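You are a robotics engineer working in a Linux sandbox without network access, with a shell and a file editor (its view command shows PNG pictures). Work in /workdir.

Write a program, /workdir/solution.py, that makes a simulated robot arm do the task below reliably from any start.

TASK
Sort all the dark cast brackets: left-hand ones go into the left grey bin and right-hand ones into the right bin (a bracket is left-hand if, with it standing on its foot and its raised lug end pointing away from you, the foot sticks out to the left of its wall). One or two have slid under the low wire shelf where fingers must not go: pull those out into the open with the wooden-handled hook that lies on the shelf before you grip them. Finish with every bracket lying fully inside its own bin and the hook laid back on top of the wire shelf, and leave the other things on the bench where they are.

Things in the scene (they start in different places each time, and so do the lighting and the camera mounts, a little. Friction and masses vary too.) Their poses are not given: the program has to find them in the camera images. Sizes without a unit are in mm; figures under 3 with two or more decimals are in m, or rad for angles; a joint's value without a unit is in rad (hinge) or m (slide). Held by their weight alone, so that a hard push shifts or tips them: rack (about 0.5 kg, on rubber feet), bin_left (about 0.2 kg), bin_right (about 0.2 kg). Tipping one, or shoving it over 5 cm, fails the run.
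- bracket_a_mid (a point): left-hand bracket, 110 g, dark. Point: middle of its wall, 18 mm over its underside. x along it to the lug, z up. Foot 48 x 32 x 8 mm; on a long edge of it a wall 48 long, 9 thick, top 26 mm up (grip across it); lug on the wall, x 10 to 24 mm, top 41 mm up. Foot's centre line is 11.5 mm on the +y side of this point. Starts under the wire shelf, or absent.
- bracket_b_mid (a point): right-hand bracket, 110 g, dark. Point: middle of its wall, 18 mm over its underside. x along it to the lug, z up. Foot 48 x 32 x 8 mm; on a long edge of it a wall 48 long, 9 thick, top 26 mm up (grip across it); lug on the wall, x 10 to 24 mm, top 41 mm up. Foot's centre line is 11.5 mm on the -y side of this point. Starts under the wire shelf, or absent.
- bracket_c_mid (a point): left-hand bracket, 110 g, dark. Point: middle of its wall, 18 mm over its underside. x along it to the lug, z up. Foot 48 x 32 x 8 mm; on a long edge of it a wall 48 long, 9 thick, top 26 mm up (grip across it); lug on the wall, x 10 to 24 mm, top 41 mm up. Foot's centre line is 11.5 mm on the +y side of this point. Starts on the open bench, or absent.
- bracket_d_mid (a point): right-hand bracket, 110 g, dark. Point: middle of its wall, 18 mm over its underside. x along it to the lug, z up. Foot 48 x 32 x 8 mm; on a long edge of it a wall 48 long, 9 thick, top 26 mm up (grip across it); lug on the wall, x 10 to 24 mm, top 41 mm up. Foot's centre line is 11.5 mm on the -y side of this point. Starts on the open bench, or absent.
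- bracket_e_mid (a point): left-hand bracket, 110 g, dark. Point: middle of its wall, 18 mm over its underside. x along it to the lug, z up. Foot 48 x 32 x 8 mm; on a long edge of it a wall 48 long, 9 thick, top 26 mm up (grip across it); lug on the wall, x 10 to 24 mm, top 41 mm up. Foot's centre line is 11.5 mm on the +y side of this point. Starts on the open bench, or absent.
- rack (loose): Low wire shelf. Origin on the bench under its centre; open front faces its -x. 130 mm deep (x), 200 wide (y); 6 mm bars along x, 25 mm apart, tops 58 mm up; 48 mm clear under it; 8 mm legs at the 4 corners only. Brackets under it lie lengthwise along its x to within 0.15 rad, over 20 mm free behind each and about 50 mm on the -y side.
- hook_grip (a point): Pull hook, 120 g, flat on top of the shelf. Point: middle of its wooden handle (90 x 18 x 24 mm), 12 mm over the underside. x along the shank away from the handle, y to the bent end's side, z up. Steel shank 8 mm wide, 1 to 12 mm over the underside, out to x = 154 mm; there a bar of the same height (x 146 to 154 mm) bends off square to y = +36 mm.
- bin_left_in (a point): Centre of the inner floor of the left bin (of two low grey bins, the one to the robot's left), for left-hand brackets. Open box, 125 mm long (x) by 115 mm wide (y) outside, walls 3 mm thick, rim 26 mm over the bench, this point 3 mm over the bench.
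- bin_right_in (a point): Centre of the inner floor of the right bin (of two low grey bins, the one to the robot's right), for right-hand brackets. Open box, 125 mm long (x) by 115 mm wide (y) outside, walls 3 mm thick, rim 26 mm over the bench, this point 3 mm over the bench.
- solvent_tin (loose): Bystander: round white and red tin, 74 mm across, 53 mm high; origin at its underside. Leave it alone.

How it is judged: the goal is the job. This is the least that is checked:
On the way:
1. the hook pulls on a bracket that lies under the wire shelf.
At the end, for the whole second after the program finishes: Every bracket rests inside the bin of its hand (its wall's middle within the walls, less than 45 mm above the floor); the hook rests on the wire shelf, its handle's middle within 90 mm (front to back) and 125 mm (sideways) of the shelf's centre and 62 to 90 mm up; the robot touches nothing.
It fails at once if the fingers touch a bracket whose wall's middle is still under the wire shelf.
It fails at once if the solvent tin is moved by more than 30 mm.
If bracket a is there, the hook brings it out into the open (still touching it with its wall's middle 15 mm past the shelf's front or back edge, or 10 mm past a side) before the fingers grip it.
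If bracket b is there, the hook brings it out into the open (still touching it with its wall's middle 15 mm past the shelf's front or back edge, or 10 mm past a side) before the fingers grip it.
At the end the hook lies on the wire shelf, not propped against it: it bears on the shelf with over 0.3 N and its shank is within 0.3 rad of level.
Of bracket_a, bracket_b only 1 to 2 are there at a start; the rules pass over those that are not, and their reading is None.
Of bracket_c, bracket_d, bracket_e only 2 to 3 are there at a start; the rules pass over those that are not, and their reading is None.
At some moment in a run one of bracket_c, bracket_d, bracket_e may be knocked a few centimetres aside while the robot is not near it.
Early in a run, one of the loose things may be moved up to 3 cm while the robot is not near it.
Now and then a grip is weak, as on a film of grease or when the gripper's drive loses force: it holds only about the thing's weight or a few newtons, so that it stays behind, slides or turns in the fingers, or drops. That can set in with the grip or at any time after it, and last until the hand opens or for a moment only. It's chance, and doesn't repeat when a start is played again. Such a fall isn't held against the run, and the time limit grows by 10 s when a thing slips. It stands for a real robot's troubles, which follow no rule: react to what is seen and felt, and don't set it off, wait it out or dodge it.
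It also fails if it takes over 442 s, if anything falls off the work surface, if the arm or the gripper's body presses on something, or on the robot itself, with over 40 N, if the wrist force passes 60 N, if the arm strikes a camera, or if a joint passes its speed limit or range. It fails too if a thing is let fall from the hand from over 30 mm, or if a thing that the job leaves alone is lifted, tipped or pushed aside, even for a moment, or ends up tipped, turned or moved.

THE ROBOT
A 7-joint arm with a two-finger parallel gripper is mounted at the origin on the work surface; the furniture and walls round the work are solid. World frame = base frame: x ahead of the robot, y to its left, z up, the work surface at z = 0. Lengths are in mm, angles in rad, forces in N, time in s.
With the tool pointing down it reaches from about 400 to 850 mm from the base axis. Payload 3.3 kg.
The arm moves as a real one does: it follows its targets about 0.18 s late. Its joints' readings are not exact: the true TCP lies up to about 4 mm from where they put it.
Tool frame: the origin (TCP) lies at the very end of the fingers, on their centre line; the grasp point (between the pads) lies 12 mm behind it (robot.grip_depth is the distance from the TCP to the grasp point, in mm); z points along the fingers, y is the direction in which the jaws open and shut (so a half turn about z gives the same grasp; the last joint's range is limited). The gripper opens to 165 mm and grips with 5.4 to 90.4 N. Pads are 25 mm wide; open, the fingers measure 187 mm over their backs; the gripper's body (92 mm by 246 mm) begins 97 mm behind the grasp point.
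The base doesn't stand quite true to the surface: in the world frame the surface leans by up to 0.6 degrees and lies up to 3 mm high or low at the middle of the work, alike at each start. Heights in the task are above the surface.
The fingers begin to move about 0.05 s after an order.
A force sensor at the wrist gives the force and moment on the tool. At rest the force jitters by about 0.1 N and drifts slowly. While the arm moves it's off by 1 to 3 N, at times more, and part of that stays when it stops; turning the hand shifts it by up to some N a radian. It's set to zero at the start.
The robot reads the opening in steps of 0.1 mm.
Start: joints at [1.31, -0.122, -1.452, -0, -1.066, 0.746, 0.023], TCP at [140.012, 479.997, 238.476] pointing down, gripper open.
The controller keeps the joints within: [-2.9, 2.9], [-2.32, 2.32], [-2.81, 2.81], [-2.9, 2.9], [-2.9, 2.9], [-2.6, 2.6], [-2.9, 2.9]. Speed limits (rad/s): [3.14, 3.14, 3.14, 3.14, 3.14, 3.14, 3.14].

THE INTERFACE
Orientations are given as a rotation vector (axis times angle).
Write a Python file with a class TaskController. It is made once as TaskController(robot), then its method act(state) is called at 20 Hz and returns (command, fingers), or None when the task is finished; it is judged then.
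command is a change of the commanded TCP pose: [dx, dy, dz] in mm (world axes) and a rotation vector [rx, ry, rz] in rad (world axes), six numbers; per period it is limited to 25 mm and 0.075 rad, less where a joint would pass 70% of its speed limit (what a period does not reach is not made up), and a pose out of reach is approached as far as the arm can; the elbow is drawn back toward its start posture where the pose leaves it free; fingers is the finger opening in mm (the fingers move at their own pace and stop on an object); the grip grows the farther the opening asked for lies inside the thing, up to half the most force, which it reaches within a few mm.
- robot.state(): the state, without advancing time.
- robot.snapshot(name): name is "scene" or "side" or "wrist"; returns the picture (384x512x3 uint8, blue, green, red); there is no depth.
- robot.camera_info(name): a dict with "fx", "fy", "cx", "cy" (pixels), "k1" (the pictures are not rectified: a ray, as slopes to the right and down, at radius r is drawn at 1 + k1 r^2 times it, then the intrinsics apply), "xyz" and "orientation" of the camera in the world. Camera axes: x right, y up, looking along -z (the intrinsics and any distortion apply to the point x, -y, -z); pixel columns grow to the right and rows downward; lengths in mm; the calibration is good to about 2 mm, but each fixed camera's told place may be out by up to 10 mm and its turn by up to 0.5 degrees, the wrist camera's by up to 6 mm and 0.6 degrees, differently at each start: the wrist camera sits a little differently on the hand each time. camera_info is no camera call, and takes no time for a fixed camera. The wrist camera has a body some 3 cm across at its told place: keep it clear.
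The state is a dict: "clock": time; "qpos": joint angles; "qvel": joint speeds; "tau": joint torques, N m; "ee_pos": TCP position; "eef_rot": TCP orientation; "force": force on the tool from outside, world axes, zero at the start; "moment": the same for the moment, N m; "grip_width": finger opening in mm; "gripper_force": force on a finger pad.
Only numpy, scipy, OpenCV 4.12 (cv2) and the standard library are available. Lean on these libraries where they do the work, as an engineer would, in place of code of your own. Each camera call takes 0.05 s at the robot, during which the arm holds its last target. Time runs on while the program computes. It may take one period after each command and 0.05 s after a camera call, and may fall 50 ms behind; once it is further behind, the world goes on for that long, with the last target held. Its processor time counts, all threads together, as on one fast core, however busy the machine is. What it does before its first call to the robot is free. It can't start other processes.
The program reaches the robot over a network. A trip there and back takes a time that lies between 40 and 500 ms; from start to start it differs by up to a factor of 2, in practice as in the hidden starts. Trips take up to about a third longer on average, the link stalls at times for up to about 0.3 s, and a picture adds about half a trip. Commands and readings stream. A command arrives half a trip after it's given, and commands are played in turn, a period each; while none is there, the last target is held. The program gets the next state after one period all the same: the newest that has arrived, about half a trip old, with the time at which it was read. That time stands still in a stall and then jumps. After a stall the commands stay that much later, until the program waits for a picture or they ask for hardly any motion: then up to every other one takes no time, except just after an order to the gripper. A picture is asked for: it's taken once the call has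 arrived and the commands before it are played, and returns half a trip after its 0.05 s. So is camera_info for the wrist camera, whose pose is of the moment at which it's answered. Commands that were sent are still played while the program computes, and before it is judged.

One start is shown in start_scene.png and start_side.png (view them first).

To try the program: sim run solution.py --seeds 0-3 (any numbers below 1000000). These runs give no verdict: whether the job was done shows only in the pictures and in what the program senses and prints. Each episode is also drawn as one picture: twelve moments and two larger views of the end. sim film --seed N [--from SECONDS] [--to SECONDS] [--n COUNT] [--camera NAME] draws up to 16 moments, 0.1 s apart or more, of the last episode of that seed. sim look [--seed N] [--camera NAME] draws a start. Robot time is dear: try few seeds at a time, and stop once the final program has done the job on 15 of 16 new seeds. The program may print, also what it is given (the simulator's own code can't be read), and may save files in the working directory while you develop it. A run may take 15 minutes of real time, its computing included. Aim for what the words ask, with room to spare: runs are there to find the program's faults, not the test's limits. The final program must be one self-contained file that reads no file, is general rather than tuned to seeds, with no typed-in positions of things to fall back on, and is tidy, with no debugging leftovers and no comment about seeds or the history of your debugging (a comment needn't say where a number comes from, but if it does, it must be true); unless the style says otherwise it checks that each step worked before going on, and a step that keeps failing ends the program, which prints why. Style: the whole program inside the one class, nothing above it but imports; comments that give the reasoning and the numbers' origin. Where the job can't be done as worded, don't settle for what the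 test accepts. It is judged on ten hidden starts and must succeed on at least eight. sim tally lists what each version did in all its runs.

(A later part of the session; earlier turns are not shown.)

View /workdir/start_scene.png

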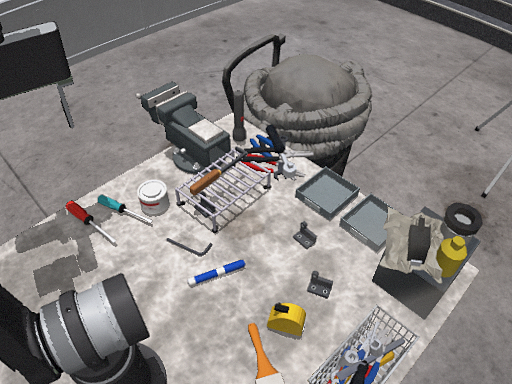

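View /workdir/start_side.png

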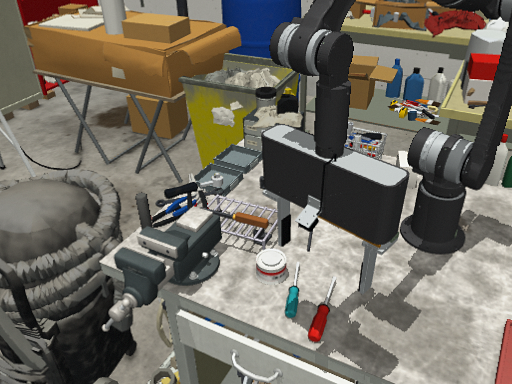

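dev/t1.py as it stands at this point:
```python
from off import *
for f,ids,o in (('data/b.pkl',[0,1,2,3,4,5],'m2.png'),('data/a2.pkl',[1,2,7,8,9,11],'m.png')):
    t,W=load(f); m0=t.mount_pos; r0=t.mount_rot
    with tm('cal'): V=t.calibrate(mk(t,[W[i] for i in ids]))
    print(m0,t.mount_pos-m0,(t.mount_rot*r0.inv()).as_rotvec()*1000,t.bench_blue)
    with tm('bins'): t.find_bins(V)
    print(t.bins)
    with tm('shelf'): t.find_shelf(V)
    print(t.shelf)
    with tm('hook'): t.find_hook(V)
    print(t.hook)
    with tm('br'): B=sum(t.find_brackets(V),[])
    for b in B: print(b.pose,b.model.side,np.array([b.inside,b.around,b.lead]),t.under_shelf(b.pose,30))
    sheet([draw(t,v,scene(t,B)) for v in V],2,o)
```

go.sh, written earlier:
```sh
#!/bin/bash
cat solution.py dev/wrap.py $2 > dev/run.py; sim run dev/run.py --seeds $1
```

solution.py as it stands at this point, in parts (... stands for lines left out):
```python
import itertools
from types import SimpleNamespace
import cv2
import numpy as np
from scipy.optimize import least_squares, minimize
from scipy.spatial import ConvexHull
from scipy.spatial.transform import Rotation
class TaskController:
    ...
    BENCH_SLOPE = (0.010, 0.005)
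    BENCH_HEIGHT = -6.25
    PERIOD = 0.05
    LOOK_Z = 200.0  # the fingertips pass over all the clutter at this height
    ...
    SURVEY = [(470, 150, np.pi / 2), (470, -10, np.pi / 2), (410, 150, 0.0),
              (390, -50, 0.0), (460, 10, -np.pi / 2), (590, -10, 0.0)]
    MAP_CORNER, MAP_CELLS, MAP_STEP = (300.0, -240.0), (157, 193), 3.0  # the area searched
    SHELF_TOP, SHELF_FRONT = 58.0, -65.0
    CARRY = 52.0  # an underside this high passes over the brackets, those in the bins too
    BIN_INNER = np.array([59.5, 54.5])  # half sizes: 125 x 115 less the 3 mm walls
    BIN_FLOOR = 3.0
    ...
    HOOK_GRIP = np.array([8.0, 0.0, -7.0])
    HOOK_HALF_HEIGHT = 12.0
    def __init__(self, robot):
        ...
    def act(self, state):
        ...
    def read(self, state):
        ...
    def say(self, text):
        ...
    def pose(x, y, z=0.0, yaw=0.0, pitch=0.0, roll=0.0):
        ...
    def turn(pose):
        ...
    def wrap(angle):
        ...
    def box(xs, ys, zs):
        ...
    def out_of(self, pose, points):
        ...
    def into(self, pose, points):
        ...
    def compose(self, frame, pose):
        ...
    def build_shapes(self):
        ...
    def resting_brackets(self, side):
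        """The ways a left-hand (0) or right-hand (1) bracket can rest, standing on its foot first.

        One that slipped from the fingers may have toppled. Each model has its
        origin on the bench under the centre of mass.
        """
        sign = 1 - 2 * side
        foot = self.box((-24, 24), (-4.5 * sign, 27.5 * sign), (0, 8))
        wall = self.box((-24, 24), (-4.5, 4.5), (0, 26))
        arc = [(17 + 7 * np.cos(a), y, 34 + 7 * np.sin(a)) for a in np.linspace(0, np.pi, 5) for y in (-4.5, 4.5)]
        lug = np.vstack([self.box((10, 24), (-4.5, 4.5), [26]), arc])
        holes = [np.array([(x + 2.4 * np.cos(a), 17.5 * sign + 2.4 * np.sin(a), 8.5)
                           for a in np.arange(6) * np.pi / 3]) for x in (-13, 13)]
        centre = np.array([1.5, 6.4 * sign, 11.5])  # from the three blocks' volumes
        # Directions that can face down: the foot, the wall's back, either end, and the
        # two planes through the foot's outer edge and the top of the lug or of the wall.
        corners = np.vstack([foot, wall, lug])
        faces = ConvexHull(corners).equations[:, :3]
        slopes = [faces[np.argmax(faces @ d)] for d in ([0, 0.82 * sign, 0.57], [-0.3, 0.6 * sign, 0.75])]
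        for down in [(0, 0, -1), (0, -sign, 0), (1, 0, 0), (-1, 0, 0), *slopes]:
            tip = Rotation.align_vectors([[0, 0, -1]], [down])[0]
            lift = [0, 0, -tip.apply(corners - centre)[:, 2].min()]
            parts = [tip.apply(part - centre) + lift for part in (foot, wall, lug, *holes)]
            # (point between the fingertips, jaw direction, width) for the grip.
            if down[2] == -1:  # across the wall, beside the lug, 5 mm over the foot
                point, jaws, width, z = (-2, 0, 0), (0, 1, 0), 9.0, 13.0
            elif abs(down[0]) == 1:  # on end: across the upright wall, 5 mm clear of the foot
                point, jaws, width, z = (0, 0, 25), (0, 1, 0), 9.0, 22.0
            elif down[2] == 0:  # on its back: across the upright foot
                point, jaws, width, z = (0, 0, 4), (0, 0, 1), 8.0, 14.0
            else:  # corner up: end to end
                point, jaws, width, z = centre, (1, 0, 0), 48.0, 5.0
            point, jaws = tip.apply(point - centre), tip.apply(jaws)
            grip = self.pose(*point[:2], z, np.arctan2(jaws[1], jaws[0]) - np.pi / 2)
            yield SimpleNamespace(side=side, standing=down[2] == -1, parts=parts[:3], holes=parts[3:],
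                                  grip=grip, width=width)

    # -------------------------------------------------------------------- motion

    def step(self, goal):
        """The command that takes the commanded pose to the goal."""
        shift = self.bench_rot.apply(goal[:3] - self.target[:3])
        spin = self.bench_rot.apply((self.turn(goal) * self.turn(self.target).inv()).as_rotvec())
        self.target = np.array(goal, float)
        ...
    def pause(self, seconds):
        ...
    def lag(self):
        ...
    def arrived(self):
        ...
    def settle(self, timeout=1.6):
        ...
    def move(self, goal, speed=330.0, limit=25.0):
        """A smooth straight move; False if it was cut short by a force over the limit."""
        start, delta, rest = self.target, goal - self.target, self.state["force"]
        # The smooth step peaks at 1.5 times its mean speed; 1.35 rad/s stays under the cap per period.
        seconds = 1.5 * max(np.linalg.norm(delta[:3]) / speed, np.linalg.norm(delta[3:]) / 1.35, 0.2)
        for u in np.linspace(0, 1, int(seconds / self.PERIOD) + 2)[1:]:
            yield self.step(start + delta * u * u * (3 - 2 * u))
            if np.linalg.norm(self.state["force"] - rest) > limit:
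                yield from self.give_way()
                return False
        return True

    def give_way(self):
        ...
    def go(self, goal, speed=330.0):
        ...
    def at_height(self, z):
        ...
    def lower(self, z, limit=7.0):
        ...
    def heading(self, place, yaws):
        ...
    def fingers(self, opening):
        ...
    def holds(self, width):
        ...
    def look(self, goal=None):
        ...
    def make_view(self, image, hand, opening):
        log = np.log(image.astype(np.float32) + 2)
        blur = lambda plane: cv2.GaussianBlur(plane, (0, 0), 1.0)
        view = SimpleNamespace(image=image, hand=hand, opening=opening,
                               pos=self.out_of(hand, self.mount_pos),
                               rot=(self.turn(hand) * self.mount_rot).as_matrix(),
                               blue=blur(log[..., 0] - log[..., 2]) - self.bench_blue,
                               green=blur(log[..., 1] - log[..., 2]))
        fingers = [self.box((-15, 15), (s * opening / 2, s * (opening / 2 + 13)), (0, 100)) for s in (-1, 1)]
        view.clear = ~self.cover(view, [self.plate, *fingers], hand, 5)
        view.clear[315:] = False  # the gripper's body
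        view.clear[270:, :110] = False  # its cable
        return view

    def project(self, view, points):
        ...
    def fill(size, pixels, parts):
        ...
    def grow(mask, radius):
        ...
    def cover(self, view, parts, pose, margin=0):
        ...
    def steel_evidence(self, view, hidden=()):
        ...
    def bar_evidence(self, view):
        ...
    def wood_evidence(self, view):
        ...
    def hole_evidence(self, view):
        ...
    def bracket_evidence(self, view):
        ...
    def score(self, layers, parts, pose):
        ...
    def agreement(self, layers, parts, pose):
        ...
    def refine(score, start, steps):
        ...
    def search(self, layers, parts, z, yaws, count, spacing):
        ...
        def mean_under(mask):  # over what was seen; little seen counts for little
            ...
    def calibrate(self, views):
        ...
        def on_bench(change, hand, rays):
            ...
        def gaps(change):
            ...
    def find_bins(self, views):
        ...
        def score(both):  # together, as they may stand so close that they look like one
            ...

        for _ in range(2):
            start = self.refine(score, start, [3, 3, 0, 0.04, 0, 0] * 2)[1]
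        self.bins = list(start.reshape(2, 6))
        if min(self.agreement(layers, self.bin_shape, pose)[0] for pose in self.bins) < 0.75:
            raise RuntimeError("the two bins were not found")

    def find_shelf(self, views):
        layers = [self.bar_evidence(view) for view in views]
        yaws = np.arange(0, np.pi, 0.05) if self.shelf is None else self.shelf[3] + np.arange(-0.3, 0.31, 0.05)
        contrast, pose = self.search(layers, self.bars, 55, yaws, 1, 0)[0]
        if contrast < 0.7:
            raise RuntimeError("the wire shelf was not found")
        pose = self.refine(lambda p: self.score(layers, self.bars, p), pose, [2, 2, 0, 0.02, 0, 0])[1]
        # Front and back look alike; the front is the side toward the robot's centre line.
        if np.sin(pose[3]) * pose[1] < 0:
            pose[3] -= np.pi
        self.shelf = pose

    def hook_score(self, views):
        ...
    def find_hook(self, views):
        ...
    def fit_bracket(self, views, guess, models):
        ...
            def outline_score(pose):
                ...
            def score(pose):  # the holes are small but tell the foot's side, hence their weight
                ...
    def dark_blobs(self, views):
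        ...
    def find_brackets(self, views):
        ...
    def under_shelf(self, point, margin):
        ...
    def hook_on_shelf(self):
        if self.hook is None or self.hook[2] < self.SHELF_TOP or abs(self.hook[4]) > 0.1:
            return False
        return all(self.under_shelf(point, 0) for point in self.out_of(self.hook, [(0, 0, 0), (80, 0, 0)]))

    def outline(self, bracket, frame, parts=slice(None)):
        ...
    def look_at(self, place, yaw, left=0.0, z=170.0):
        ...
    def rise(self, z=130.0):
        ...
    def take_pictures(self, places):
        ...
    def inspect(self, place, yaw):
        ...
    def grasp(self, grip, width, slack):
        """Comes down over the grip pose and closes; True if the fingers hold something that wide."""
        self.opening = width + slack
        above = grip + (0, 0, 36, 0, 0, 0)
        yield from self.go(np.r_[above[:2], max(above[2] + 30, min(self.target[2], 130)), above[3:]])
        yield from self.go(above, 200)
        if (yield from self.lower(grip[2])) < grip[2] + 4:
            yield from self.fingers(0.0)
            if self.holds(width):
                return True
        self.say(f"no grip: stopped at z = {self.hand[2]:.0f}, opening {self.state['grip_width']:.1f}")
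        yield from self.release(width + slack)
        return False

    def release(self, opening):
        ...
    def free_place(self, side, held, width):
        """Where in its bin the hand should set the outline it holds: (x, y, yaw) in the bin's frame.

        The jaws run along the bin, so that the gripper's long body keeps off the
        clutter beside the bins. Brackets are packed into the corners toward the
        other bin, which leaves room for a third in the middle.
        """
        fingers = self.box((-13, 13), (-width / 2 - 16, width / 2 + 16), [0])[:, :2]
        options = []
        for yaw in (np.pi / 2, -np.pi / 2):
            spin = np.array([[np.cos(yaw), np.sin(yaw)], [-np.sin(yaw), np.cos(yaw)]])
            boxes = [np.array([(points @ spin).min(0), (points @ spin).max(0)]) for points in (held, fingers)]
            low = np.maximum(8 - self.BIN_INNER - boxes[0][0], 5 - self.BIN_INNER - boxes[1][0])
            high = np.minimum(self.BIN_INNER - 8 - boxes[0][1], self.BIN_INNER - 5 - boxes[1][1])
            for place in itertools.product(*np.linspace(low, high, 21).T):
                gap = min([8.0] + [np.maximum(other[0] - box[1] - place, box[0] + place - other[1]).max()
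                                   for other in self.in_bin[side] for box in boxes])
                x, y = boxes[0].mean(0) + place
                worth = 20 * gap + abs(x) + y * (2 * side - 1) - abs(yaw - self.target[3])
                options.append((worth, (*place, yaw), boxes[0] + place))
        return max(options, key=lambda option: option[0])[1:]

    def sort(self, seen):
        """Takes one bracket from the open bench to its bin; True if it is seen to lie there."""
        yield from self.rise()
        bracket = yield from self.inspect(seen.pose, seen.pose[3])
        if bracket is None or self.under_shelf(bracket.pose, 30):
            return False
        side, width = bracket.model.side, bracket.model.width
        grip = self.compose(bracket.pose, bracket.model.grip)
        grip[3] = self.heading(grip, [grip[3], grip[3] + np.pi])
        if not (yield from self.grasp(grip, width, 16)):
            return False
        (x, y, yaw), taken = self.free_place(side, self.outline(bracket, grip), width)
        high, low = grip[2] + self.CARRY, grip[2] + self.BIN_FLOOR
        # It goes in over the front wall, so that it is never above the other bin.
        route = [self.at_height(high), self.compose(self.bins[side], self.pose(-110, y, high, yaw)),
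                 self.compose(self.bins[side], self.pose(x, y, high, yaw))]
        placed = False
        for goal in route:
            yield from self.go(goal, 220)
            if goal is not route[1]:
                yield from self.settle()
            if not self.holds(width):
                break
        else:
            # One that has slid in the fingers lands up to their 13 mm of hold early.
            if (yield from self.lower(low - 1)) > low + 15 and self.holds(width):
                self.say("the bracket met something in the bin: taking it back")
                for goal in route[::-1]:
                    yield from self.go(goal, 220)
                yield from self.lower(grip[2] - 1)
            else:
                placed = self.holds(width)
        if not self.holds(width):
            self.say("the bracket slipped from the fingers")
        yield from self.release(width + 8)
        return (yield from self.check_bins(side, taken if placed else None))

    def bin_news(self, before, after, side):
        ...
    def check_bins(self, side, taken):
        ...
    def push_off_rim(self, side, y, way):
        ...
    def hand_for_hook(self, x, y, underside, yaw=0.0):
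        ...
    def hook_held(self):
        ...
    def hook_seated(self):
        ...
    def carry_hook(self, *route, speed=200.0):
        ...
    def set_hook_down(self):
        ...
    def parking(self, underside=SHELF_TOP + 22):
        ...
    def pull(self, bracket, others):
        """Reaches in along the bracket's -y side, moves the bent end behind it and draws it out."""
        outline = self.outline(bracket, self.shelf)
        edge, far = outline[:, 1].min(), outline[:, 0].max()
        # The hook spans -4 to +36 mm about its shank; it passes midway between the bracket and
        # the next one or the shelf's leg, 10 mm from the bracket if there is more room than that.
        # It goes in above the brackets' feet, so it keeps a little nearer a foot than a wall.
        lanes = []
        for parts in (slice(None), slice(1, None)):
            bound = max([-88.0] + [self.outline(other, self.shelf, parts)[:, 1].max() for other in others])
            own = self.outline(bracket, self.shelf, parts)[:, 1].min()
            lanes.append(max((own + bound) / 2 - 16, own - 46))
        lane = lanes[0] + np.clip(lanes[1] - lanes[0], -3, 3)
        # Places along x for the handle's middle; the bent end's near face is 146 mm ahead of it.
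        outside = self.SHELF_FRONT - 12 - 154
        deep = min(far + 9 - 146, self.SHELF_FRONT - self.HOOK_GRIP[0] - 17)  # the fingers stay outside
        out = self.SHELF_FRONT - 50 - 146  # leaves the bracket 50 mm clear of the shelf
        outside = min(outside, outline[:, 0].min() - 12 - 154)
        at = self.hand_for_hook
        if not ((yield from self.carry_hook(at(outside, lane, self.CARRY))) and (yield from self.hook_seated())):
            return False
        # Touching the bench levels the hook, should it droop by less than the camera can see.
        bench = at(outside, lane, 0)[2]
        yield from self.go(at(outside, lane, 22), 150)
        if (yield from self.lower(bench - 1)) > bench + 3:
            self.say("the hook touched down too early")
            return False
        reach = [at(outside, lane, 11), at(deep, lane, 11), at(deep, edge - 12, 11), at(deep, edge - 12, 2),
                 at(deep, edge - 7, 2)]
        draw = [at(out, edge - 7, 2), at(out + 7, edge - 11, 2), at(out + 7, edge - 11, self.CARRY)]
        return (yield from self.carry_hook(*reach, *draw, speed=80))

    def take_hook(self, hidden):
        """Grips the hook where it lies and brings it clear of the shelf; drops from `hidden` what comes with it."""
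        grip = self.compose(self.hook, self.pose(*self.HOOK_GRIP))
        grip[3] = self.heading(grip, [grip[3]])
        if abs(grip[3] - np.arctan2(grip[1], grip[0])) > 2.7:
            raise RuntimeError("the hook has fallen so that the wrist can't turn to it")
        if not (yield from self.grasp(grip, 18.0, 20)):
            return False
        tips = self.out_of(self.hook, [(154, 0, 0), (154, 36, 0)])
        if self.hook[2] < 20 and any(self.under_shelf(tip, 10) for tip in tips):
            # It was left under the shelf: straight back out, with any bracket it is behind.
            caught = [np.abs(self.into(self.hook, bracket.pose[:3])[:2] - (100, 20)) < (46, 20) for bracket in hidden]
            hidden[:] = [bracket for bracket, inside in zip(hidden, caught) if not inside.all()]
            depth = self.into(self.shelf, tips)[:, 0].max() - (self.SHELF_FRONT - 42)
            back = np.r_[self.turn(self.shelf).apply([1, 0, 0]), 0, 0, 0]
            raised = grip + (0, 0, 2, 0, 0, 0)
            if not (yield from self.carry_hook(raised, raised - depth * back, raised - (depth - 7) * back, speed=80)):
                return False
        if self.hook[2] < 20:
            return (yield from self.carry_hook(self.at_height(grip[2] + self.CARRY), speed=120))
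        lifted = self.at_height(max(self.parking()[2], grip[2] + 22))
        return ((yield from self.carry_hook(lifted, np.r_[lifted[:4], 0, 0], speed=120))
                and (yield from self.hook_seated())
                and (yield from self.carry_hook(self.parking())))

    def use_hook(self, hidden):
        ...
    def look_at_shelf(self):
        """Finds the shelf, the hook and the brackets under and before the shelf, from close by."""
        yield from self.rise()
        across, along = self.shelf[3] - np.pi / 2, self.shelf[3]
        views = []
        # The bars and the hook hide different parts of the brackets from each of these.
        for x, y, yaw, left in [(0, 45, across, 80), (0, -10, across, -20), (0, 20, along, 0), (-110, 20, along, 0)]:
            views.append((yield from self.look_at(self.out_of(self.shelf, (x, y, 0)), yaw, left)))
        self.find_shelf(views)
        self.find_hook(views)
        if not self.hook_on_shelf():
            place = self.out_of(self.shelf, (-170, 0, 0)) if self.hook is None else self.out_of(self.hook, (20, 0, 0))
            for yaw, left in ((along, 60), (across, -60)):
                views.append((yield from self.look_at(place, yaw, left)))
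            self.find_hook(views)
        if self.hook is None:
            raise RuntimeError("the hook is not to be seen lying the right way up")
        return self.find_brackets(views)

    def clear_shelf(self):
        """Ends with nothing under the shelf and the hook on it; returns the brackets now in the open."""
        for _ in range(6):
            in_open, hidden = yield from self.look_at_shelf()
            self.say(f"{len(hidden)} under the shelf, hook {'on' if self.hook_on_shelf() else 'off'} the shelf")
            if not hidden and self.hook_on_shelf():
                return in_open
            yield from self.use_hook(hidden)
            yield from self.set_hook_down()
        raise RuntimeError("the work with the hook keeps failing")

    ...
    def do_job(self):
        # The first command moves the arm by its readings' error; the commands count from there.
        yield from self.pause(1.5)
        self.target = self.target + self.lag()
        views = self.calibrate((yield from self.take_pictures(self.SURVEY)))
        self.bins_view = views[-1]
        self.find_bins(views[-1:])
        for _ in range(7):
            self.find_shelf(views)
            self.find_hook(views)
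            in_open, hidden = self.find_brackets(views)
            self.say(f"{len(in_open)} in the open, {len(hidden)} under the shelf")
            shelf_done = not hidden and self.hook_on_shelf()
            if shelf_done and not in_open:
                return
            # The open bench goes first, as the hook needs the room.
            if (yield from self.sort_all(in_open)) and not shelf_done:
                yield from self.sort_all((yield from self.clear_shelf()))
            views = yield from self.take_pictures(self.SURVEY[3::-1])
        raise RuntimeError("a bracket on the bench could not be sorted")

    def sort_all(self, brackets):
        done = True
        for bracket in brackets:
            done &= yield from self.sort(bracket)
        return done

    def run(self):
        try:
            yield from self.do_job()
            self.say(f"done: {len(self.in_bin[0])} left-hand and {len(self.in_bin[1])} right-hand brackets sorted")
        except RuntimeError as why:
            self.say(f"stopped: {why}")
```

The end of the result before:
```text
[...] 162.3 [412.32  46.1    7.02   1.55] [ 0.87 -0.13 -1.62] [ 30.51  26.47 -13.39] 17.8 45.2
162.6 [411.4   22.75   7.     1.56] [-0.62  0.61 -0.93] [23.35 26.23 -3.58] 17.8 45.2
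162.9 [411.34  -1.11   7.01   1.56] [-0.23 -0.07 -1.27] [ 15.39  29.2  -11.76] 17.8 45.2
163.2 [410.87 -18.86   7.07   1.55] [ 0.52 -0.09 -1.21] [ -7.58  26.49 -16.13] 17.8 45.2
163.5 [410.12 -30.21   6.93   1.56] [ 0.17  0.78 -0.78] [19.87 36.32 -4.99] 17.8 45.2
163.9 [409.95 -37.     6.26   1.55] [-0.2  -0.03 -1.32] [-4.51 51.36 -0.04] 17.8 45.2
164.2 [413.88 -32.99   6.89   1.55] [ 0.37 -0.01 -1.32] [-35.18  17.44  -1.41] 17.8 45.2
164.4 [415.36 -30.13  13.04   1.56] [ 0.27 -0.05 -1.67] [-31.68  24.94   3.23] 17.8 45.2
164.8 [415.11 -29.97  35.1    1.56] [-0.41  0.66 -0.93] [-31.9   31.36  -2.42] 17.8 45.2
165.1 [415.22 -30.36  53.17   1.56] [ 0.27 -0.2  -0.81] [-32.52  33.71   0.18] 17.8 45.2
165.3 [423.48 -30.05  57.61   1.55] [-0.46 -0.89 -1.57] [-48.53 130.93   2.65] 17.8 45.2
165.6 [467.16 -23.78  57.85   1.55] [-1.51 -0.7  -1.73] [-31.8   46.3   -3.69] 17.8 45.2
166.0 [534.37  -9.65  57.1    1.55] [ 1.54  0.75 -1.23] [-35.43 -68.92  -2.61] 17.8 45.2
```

```bash
cd /workdir; cat > dev/ed.py <<'E'
class Ed:
    def __init__(s): s.s=open('solution.py').read()
    def __call__(s,a,b):
        assert s.s.count(a)==1,(s.s.count(a),a); s.s=s.s.replace(a,b)
    def between(s,a,b,new):
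        i=s.s.index(a); j=s.s.index(b,i); s.s=s.s[:i]+new+s.s[j:]
    def save(s): open('solution.py','w').write(s.s)
E
python3 - <<'E'
import sys; sys.path.insert(0,'dev')
from ed import Ed
rep=Ed()
rep.between("            # (point between the fingertips","    # -------------------------------------------------------------------- motion",'''            # Grips, the better first, as (point between the pads, jaws' direction, width, TCP height).
            end_to_end = ((0, 9 * sign, 12.5), (1, 0, 0), 48.0, 5.0)
            if down[2] == -1:  # across the wall, beside the lug, 5 mm over the foot
                holds = [((-2, 0, 0), (0, 1, 0), 9.0, 13.0), end_to_end]
            elif abs(down[0]) == 1:  # on end: across the wall or the foot, clear of the other
                holds = [((0, 0, 24), (0, 1, 0), 9.0, 22.0), ((0, 21 * sign, 4), (0, 0, 1), 8.0, 22.0)]
            elif down[2] == 0:  # on its back: across the upright foot
                holds = [((0, 0, 4), (0, 0, 1), 8.0, 14.0), end_to_end]
            else:  # corner up
                holds = [end_to_end]
            grips = []
            for point, jaws, width, z in holds:
                (x, y, _), (dx, dy, _) = tip.apply(point - centre), tip.apply(jaws)
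                grips.append((self.pose(x, y, z, np.arctan2(dy, dx) - np.pi / 2), width))
            yield SimpleNamespace(side=side, standing=down[2] == -1, parts=parts[:3], holes=parts[3:], grips=grips)

''')
rep('''        view.clear[315:] = False  # the gripper's body''','''        view.clear[305:] = False  # the gripper's body and the fingers' slides''')
rep('''    def find_shelf(self, views):
''','''    def find_shelf(self, views):
        """False if the pictures don't agree on one, as when it was shifted between them."""
''')
rep('''            raise RuntimeError("the wire shelf was not found")
''','''            return False
''')
rep('''        self.shelf = pose
''','''        self.shelf = pose
        return True
''')
rep('''        above = grip + (0, 0, 36, 0, 0, 0)
        yield from self.go(np.r_[above[:2], max(above[2] + 30, min(self.target[2], 130)), above[3:]])
''','''        above = grip + (0, 0, 22, 0, 0, 0)  # the fingertips are then still over the wall or the handle
        yield from self.go(np.r_[above[:2], max(above[2] + 45, min(self.target[2], 130)), above[3:]])
''')
rep('''        """Where in its bin the hand should set the outline it holds: (x, y, yaw) in the bin's frame.
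''','''        """Where to set down the outline held: the hand's (x, y, yaw) in the bin, the room taken, the gap left.
''')
rep("options.append((worth, (*place, yaw), boxes[0] + place))","options.append((worth, (*place, yaw), boxes[0] + place, gap))")
rep('''    def sort(self, seen):''','''    def choose_grip(self, bracket, neighbours):
        """The first of its grips that leaves both open fingers room, else the one that leaves most."""
        things = [self.out_of(pose, self.bin_shape[0]) for pose in self.bins]
        things += [self.out_of(self.shelf, np.vstack(self.bars))]
        things += [self.out_of(other.pose, np.vstack(other.model.parts)) for other in neighbours]
        hulls = [cv2.convexHull(points[:, :2].astype(np.float32)) for points in things]
        options = []
        for grip, width in bracket.model.grips:
            grip = self.compose(bracket.pose, grip)
            grip[3] = self.heading(grip, [grip[3], grip[3] + np.pi])
            tips = self.out_of(grip, self.box((-13, 0, 13), (-width / 2 - 20, width / 2 + 20), [0]))
            room = -max(cv2.pointPolygonTest(hull, tuple(tip[:2]), True) for hull in hulls for tip in tips)
            options.append((min(room, 2.0), grip, width))
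        return max(options, key=lambda option: option[0])[1:]

    def sort(self, seen, neighbours):''')
rep('''        side, width = bracket.model.side, bracket.model.width
        grip = self.compose(bracket.pose, bracket.model.grip)
        grip[3] = self.heading(grip, [grip[3], grip[3] + np.pi])
''','''        side = bracket.model.side
        grip, width = self.choose_grip(bracket, neighbours)
''')
rep("(x, y, yaw), taken = self","(x, y, yaw), taken, gap = self")
rep('''            # One that has slid in the fingers lands''','''            if gap > 2:  # nothing in the way down to just over the rim
                yield from self.go(self.at_height(low + 27), 120)
            # One that has slid in the fingers lands''')
rep("out = self.SHELF_FRONT - 50 - 146  # leaves the bracket 50 mm","out = self.SHELF_FRONT - 42 - 146  # leaves the bracket 42 mm")
rep("(self.SHELF_FRONT - 42)\n","(self.SHELF_FRONT - 34)\n")
rep("at(outside, lane, 22), 150","at(outside, lane, 12), 100")
rep("(-110, 20, along, 0)","(-145, 20, along, 0)")
rep('''        self.find_shelf(views)
        self.find_hook(views)
        if not self.hook_on_shelf():''','''        if not self.find_shelf(views):
            raise RuntimeError("the wire shelf is no longer to be seen")
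        self.find_hook(views)
        if not self.hook_on_shelf():''')
rep('''        """Ends with nothing under the shelf and the hook on it; returns the brackets now in the open."""''','''        """Pulls out what is under the shelf and lays the hook back; returns the brackets now in the open."""''')
rep("if not hidden and self.hook_on_shelf():\n","if self.hook_on_shelf() and (in_open or not hidden):\n")
rep.between("        for _ in range(7):","    def run(self)",'''        total = 0
        for _ in range(7):
            if self.find_shelf(views):
                self.find_hook(views)
                in_open, hidden = self.find_brackets(views)
                self.say(f"{len(in_open)} in the open, {len(hidden)} under the shelf")
                in_bins = len(self.in_bin[0]) + len(self.in_bin[1])
                total = max(total, in_bins + len(in_open) + len(hidden))
                shelf_done = not hidden and self.hook_on_shelf()
                if shelf_done and not in_open:
                    if in_bins < total:
                        raise RuntimeError("a bracket seen earlier is neither in its bin nor on the bench")
                    return
                # The open bench goes first, as the hook needs the room.
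                if (yield from self.sort_all(in_open)) and not shelf_done:
                    yield from self.sort_all((yield from self.clear_shelf()))
            views = yield from self.take_pictures(self.SURVEY[3::-1])
        raise RuntimeError("a bracket could not be sorted" if total else "the wire shelf was not found")

    def sort_all(self, brackets):
        left = list(brackets)
        for bracket in brackets:
            others = [other for other in left if other is not bracket]
            if (yield from self.sort(bracket, others)):
                left = others
        return not left

''')
rep.save()
E
sed -i 's/super().find_shelf(V); s.say(.  shelf %s.%s.shelf\[\[0,1,3\]\].round(2))/r=super().find_shelf(V); s.say("  shelf %s"%(r and s.shelf[[0,1,3]].round(2))); return r/' dev/wrap.py; sed -i '2i np.set_printoptions(suppress=True)' dev/wrap.py; grep -n "find_shelf" dev/wrap.py; python3 dev/t1.py | tail -3; time dev/go.sh 8-11
```

```text
27:    def find_shelf(s,V):
28:        r=super().find_shelf(V); s.say("  shelf %s"%(r and s.shelf[[0,1,3]].round(2))); return r
[499.77 -23.06   0.     2.61   0.     0.  ] 1 [  0.8   -1.   243.07] False
[479.52 208.66   0.     1.61   0.     0.  ] 1 [ 0.75 -1.   52.42] True
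[393.29 214.29   0.     1.5    0.     0.  ] 0 [ 0.78 -1.   25.21] True
seed 8: ran (266.04 s, 16.81 s of it while the program computed)
  peaks (forces smoothed over 0.04 s; joint_speed as a share of its limit): {'wrist_N': 6.45, 'joint_speed': 0.54}
  printed:
    tag 5353 [138.98616675 479.55543425 235.85829826]
    mount [ 1.6 -1.2 -2.8] [ 6.9 -0.7  8.3]
      23.4 s    shelf [464.78 219.86   1.65]
      23.4 s    hook [412.41 206.43  70.     0.09   0.     0.  ]
      23.4 s  2 in the open, 2 under the shelf
      34.5 s  bracket at [430.  54.]: right-hand, standing (fit 0.84, lead 214)
      39.5 s    lower 13.0 -> 13.3
      40.4 s    closed w 8.8 f 45.2
      49.1 s    lower 15.0 -> 16.1
      53.0 s  1 in the right bin
      60.8 s  bracket at [502. -28.]: left-hand, standing (fit 0.84, lead 308)
      65.9 s    lower 13.0 -> 13.2
      66.8 s    closed w 8.8 f 45.2
      75.3 s    lower 15.0 -> 16.0
      79.1 s  1 in the left bin
      88.9 s    shelf [464.75 220.51   1.65]
      88.9 s    hook [413.17 205.95  70.     0.1    0.     0.  ]
      88.9 s  2 under the shelf, hook on the shelf
      99.0 s  bracket at [417. -59.]: left-hand, standing (fit 0.84, lead 303)
     104.2 s    lower 13.0 -> 13.2
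     105.1 s    closed w 8.8 f 45.2
     114.6 s    lower 15.0 -> 16.1
     118.5 s  2 in the left bin
     128.4 s    shelf [464.8  220.38   1.65]
     128.4 s    hook [412.4  206.29  70.     0.1    0.     0.  ]
     128.4 s  0 in the open, 2 under the shelf
     139.6 s    shelf [464.78 219.93   1.65]
     139.6 s    hook [413.14 206.24  70.     0.1    0.     0.  ]
     139.6 s  2 under the shelf, hook on the shelf
     146.7 s    lower 63.0 -> 63.4
     147.7 s    closed w 17.8 f 45.2
     151.0 s  pulling out the bracket at [389. 212.]
     151.0 s    in shelf: [-29.9  52.4] [21.5 89.7] side 1 in 0.90 lead 126
     151.0 s    in shelf: [-27.6 -44.7] [24.1 -6.8] side 0 in 0.83 lead 85
     157.9 s    lower 4.0 -> 4.8
     165.6 s  pulling out the bracket at [496. 222.]
     165.6 s    in shelf: [-27.6 -44.7] [24.1 -6.8] side 0 in 0.83 lead 85
     170.8 s    lower 4.0 -> 4.8
     187.7 s    lower 62.0 -> 62.9
     197.9 s    shelf [464.67 220.08   1.65]
     197.9 s    hook [409.38 202.47  70.     0.09   0.     0.  ]
     197.9 s  0 under the shelf, hook on the shelf
     205.0 s  bracket at [506.  93.]: left-hand, standing (fit 0.82, lead 261)
     209.9 s    lower 13.0 -> 13.4
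     210.7 s    closed w 8.8 f 45.2
     222.2 s    lower 15.0 -> 16.1
     226.1 s  3 in the left bin
     233.5 s  bracket at [401.  84.]: right-hand, standing (fit 0.83, lead 286)
     238.5 s    lower 13.0 -> 13.3
     239.4 s    closed w 8.8 f 45.2
     249.1 s    lower 15.0 -> 16.1
     252.9 s  2 in the right bin
     262.9 s    shelf [464.85 220.08   1.65]
     262.9 s    hook [410.12 203.23  70.     0.08   0.     0.  ]
     262.9 s  0 in the open, 0 under the shelf
     262.9 s  done: 3 left-hand and 2 right-hand brackets sorted
seed 9: ran (237.4 s, 25.57 s of it while the program computed)
  peaks (forces smoothed over 0.04 s; joint_speed as a share of its limit): {'wrist_N': 4.16, 'joint_speed': 0.53}
  printed:
    tag 1470 [138.98771904 479.55742224 235.85903778]
    mount [ 2.3  1.3 -3.8] [ 8.4 10.4  1.4]
      24.3 s    shelf [471.15 214.76   1.66]
      24.3 s    hook [411.9  218.92  70.     0.22   0.     0.  ]
      24.3 s  2 in the open, 2 under the shelf
      36.0 s  bracket at [ 407. -114.]: right-hand, standing (fit 0.53, lead 246)
      44.4 s  bracket at [515.  -8.]: right-hand, toppled (fit -0.52, lead 44)
      55.1 s    shelf [471.38 214.62   1.66]
      55.1 s    hook [412.43 218.93  70.     0.22   0.     0.  ]
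      55.1 s  2 in the open, 2 under the shelf
      66.6 s  bracket at [ 407. -114.]: right-hand, standing (fit 0.53, lead 213)
      74.9 s  bracket at [445.  43.]: right-hand, toppled (fit 0.70, lead 325)
      85.6 s    shelf [471.29 214.71   1.66]
      85.6 s    hook [412.34 219.11  70.     0.23   0.     0.  ]
      85.6 s  2 in the open, 2 under the shelf
      96.7 s  bracket at [ 406. -114.]: right-hand, standing (fit 0.54, lead 250)
     105.1 s  bracket at [450.  37.]: right-hand, toppled (fit 0.53, lead 160)
     115.8 s    shelf [471.38 214.45   1.66]
     115.8 s    hook [412.48 219.43  70.     0.22   0.     0.  ]
     115.8 s  2 in the open, 2 under the shelf
     126.4 s  bracket at [ 407. -114.]: right-hand, standing (fit 0.53, lead 225)
     135.0 s  bracket at [445.  43.]: right-hand, toppled (fit 0.69, lead 338)
     146.9 s    shelf [471.35 214.69   1.66]
     146.9 s    hook [413.16 219.09  70.     0.22   0.     0.  ]
     146.9 s  2 in the open, 2 under the shelf
     158.3 s  bracket at [ 406. -114.]: right-hand, standing (fit 0.53, lead 222)
     166.5 s  bracket at [449.  37.]: right-hand, toppled (fit 0.52, lead 93)
     177.5 s    shelf [471.32 214.71   1.66]
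     177.5 s    hook [413.16 219.09  70.     0.22   0.     0.  ]
     177.5 s  2 in the open, 2 under the shelf
     187.3 s  bracket at [ 407. -114.]: right-hand, standing (fit 0.54, lead 238)
     195.5 s  bracket at [445.  44.]: right-hand, toppled (fit 0.70, lead 359)
     206.2 s    shelf [471.32 214.76   1.66]
     206.2 s    hook [413.19 219.07  70.     0.23   0.     0.  ]
     206.2 s  2 in the open, 2 under the shelf
     217.2 s  bracket at [ 406. -114.]: right-hand, standing (fit 0.54, lead 224)
     225.2 s  bracket at [445.  43.]: right-hand, toppled (fit 0.70, lead 383)
     235.9 s  stopped: a bracket could not be sorted
seed 10: stopped at 442.01 s: out of time (442.01 s, 40.93 s of it while the program computed)
  peaks (forces smoothed over 0.04 s; joint_speed as a share of its limit): {'wrist_N': 13.68, 'joint_speed': 0.55}
  printed:
    tag 5829 [138.99002596 479.55932323 235.86453468]
    mount [ 4.3 -2.7  0.7] [-1.2  2.6  2.6]
      22.7 s    shelf [472.13 212.03   1.57]
      22.7 s    hook [428.56 213.43  70.     0.11   0.     0.  ]
      22.7 s  2 in the open, 2 under the shelf
      33.5 s  bracket at [ 412. -101.]: left-hand, standing (fit 0.80, lead 151)
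      38.4 s    lower 13.0 -> 13.3
      39.3 s    closed w 8.8 f 45.2
      47.6 s    lower 15.0 -> 16.0
      51.4 s  1 in the left bin
      57.3 s  bracket at [434.  62.]: left-hand, standing (fit 0.80, lead 203)
      62.0 s    lower 13.0 -> 13.4
      62.9 s    closed w 8.8 f 45.1
      73.5 s    lower 15.0 -> 16.2
      77.3 s  2 in the left bin
      86.3 s    shelf [472.5  212.5    1.57]
      86.3 s    hook [429.7  213.27  70.     0.11   0.     0.  ]
      86.3 s  2 under the shelf, hook on the shelf
      96.6 s  bracket at [536. -20.]: right-hand, standing (fit 0.81, lead 194)
     101.2 s    lower 13.0 -> 13.3
     102.0 s    closed w 8.8 f 45.2
     110.4 s    lower 15.0 -> 15.3
     114.1 s  1 in the right bin
     123.6 s    shelf [472.31 211.92   1.57]
     123.6 s    hook [429.13 213.18  70.     0.11   0.     0.  ]
     123.6 s  0 in the open, 2 under the shelf
     135.1 s    shelf [472.7  212.71   1.57]
     135.1 s    hook [429.63 213.12  70.     0.11   0.     0.  ]
     135.1 s  2 under the shelf, hook on the shelf
     142.0 s    lower 63.0 -> 63.3
     142.8 s    closed w 17.8 f 45.2
     146.2 s  pulling out the bracket at [394. 214.]
     146.2 s    in shelf: [-25.3  54.5] [26.  91.7] side 1 in 0.81 lead 175
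     146.2 s    in shelf: [-27.4 -36.6] [21.3 -3.7] side 0 in 0.82 lead 58
     151.9 s    lower 4.0 -> 4.8
     159.9 s  pulling out the bracket at [498. 211.]
     159.9 s    in shelf: [-27.4 -36.6] [21.3 -3.7] side 0 in 0.82 lead 58
     165.8 s    lower 4.0 -> 5.0
     182.2 s    lower 62.0 -> 65.0
     191.1 s    shelf [445.22 164.86   1.96]
     191.1 s    hook [417.05 201.7   70.     0.     0.     0.  ]
     191.1 s  1 under the shelf, hook on the shelf
     199.0 s  bracket at [497.  83.]: left-hand, standing (fit 0.81, lead 188)
     203.7 s    lower 13.0 -> 13.2
     204.6 s    closed w 8.8 f 45.2
     215.7 s    lower 15.0 -> 16.2
     219.4 s  3 in the left bin
     228.9 s    shelf [444.7  166.     1.95]
     228.9 s    hook [417.68 202.39  70.    -0.     0.     0.  ]
     228.9 s  0 in the open, 1 under the shelf
     241.1 s    shelf [445.92 163.93   1.96]
     241.1 s    hook [416.82 202.39  70.     0.     0.     0.  ]
     241.1 s  1 under the shelf, hook on the shelf
     250.8 s  bracket at [661. 216.]: right-hand, toppled (fit 0.85, lead 269)
     264.4 s    shelf [444.93 165.84   1.95]
     264.4 s    hook [416.9  202.27  70.     0.     0.     0.  ]
     264.4 s  0 in the open, 1 under the shelf
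     278.6 s    shelf [446.1  163.8    1.96]
     278.6 s    hook [417.37 202.34  70.     0.     0.     0.  ]
     278.6 s  1 under the shelf, hook on the shelf
     299.4 s  bracket at [675. 229.]: right-hand, toppled (fit 0.69, lead 164)
     313.4 s    shelf [444.89 165.83   1.96]
     313.4 s    hook [416.93 202.31  70.     0.     0.     0.  ]
     313.4 s  0 in the open, 1 under the shelf
     328.5 s    shelf [446.13 163.75   1.96]
     328.5 s    hook [417.23 202.3   70.     0.     0.     0.  ]
     328.5 s  1 under the shelf, hook on the shelf
     343.4 s  bracket at [660. 215.]: right-hand, toppled (fit 0.85, lead 101)
     356.9 s    shelf [444.88 165.8    1.95]
     356.9 s    hook [416.3  202.22  70.     0.     0.     0.  ]
     356.9 s  0 in the open, 1 under the shelf
     371.7 s    shelf [446.06 163.77   1.96]
     371.7 s    hook [417.88 202.45  70.    -0.     0.     0.  ]
     371.7 s  1 under the shelf, hook on the shelf
     392.4 s  bracket at [678. 225.]: left-hand, toppled (fit 0.80, lead 70)
     406.7 s    shelf [444.89 165.8    1.96]
     406.7 s    hook [416.27 202.23  70.     0.     0.     0.  ]
     406.7 s  0 in the open, 1 under the shelf
     421.6 s    shelf [446.1  163.77   1.96]
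     421.6 s    hook [417.2  202.27  70.     0.     0.     0.  ]
     421.6 s  1 under the shelf, hook on the shelf
     433.2 s  bracket at [661. 215.]: right-hand, toppled (fit 0.86, lead 369)
seed 11: ran (196.27 s, 11.99 s of it while the program computed)
  peaks (forces smoothed over 0.04 s; joint_speed as a share of its limit): {'wrist_N': 6.53, 'joint_speed': 0.53}
  printed:
    tag 6212 [138.98893064 479.55763905 235.86530477]
    mount [4.5 1.6 0.2] [11.  -1.5  4.2]
      25.6 s    shelf [459.9  220.43   1.55]
      25.6 s    hook [400.87 208.3   70.     6.08   0.     0.  ]
      25.6 s  2 in the open, 1 under the shelf
      39.4 s  bracket at [ 412. -115.]: left-hand, standing (fit 0.80, lead 204)
      44.9 s    lower 13.0 -> 13.2
      45.9 s    closed w 8.8 f 45.2
      56.4 s    lower 15.0 -> 16.0
      60.5 s  1 in the left bin
      69.3 s  bracket at [543. -10.]: left-hand, standing (fit 0.78, lead 213)
      75.1 s    lower 13.0 -> 13.4
      76.1 s    closed w 8.8 f 45.2
      86.7 s    lower 15.0 -> 16.2
      90.8 s  2 in the left bin
     100.8 s    shelf [460.13 219.47   1.54]
     100.8 s    hook [401.33 207.56  70.     6.09   0.     0.  ]
     100.8 s  1 under the shelf, hook on the shelf
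     108.8 s    lower 63.0 -> 63.4
     109.9 s    closed w 17.8 f 45.2
     113.3 s  pulling out the bracket at [488. 231.]
     113.3 s    in shelf: [-13.5 -39.1] [34.9 -6.5] side 0 in 0.79 lead 66
     120.8 s    lower 4.0 -> 4.8
     139.1 s    lower 62.0 -> 62.9
     149.1 s    shelf [459.89 219.46   1.55]
     149.1 s    hook [402.33 207.92  70.    -0.02   0.     0.  ]
     149.1 s  0 under the shelf, hook on the shelf
     157.4 s  bracket at [484.  88.]: left-hand, standing (fit 0.77, lead 197)
     163.0 s    lower 13.0 -> 13.4
     164.0 s    closed w 8.8 f 45.2
     176.9 s    lower 15.0 -> 16.2
     180.9 s  3 in the left bin
     191.7 s    shelf [459.98 220.26   1.55]
     191.7 s    hook [402.91 208.43  70.    -0.02   0.     0.  ]
     191.7 s  0 in the open, 0 under the shelf
     191.7 s  done: 3 left-hand and 0 right-hand brackets sorted
seed 8 drawn, picture: /workdir/pics/film_8_8.png
seed 9 drawn, picture: /workdir/pics/film_8_9.png
seed 10 drawn, picture: /workdir/pics/film_8_10.png
seed 11 drawn, picture: /workdir/pics/film_8_11.png
4 run

real	11m29.713s
user	0m0.056s
sys	0m0.008s
```

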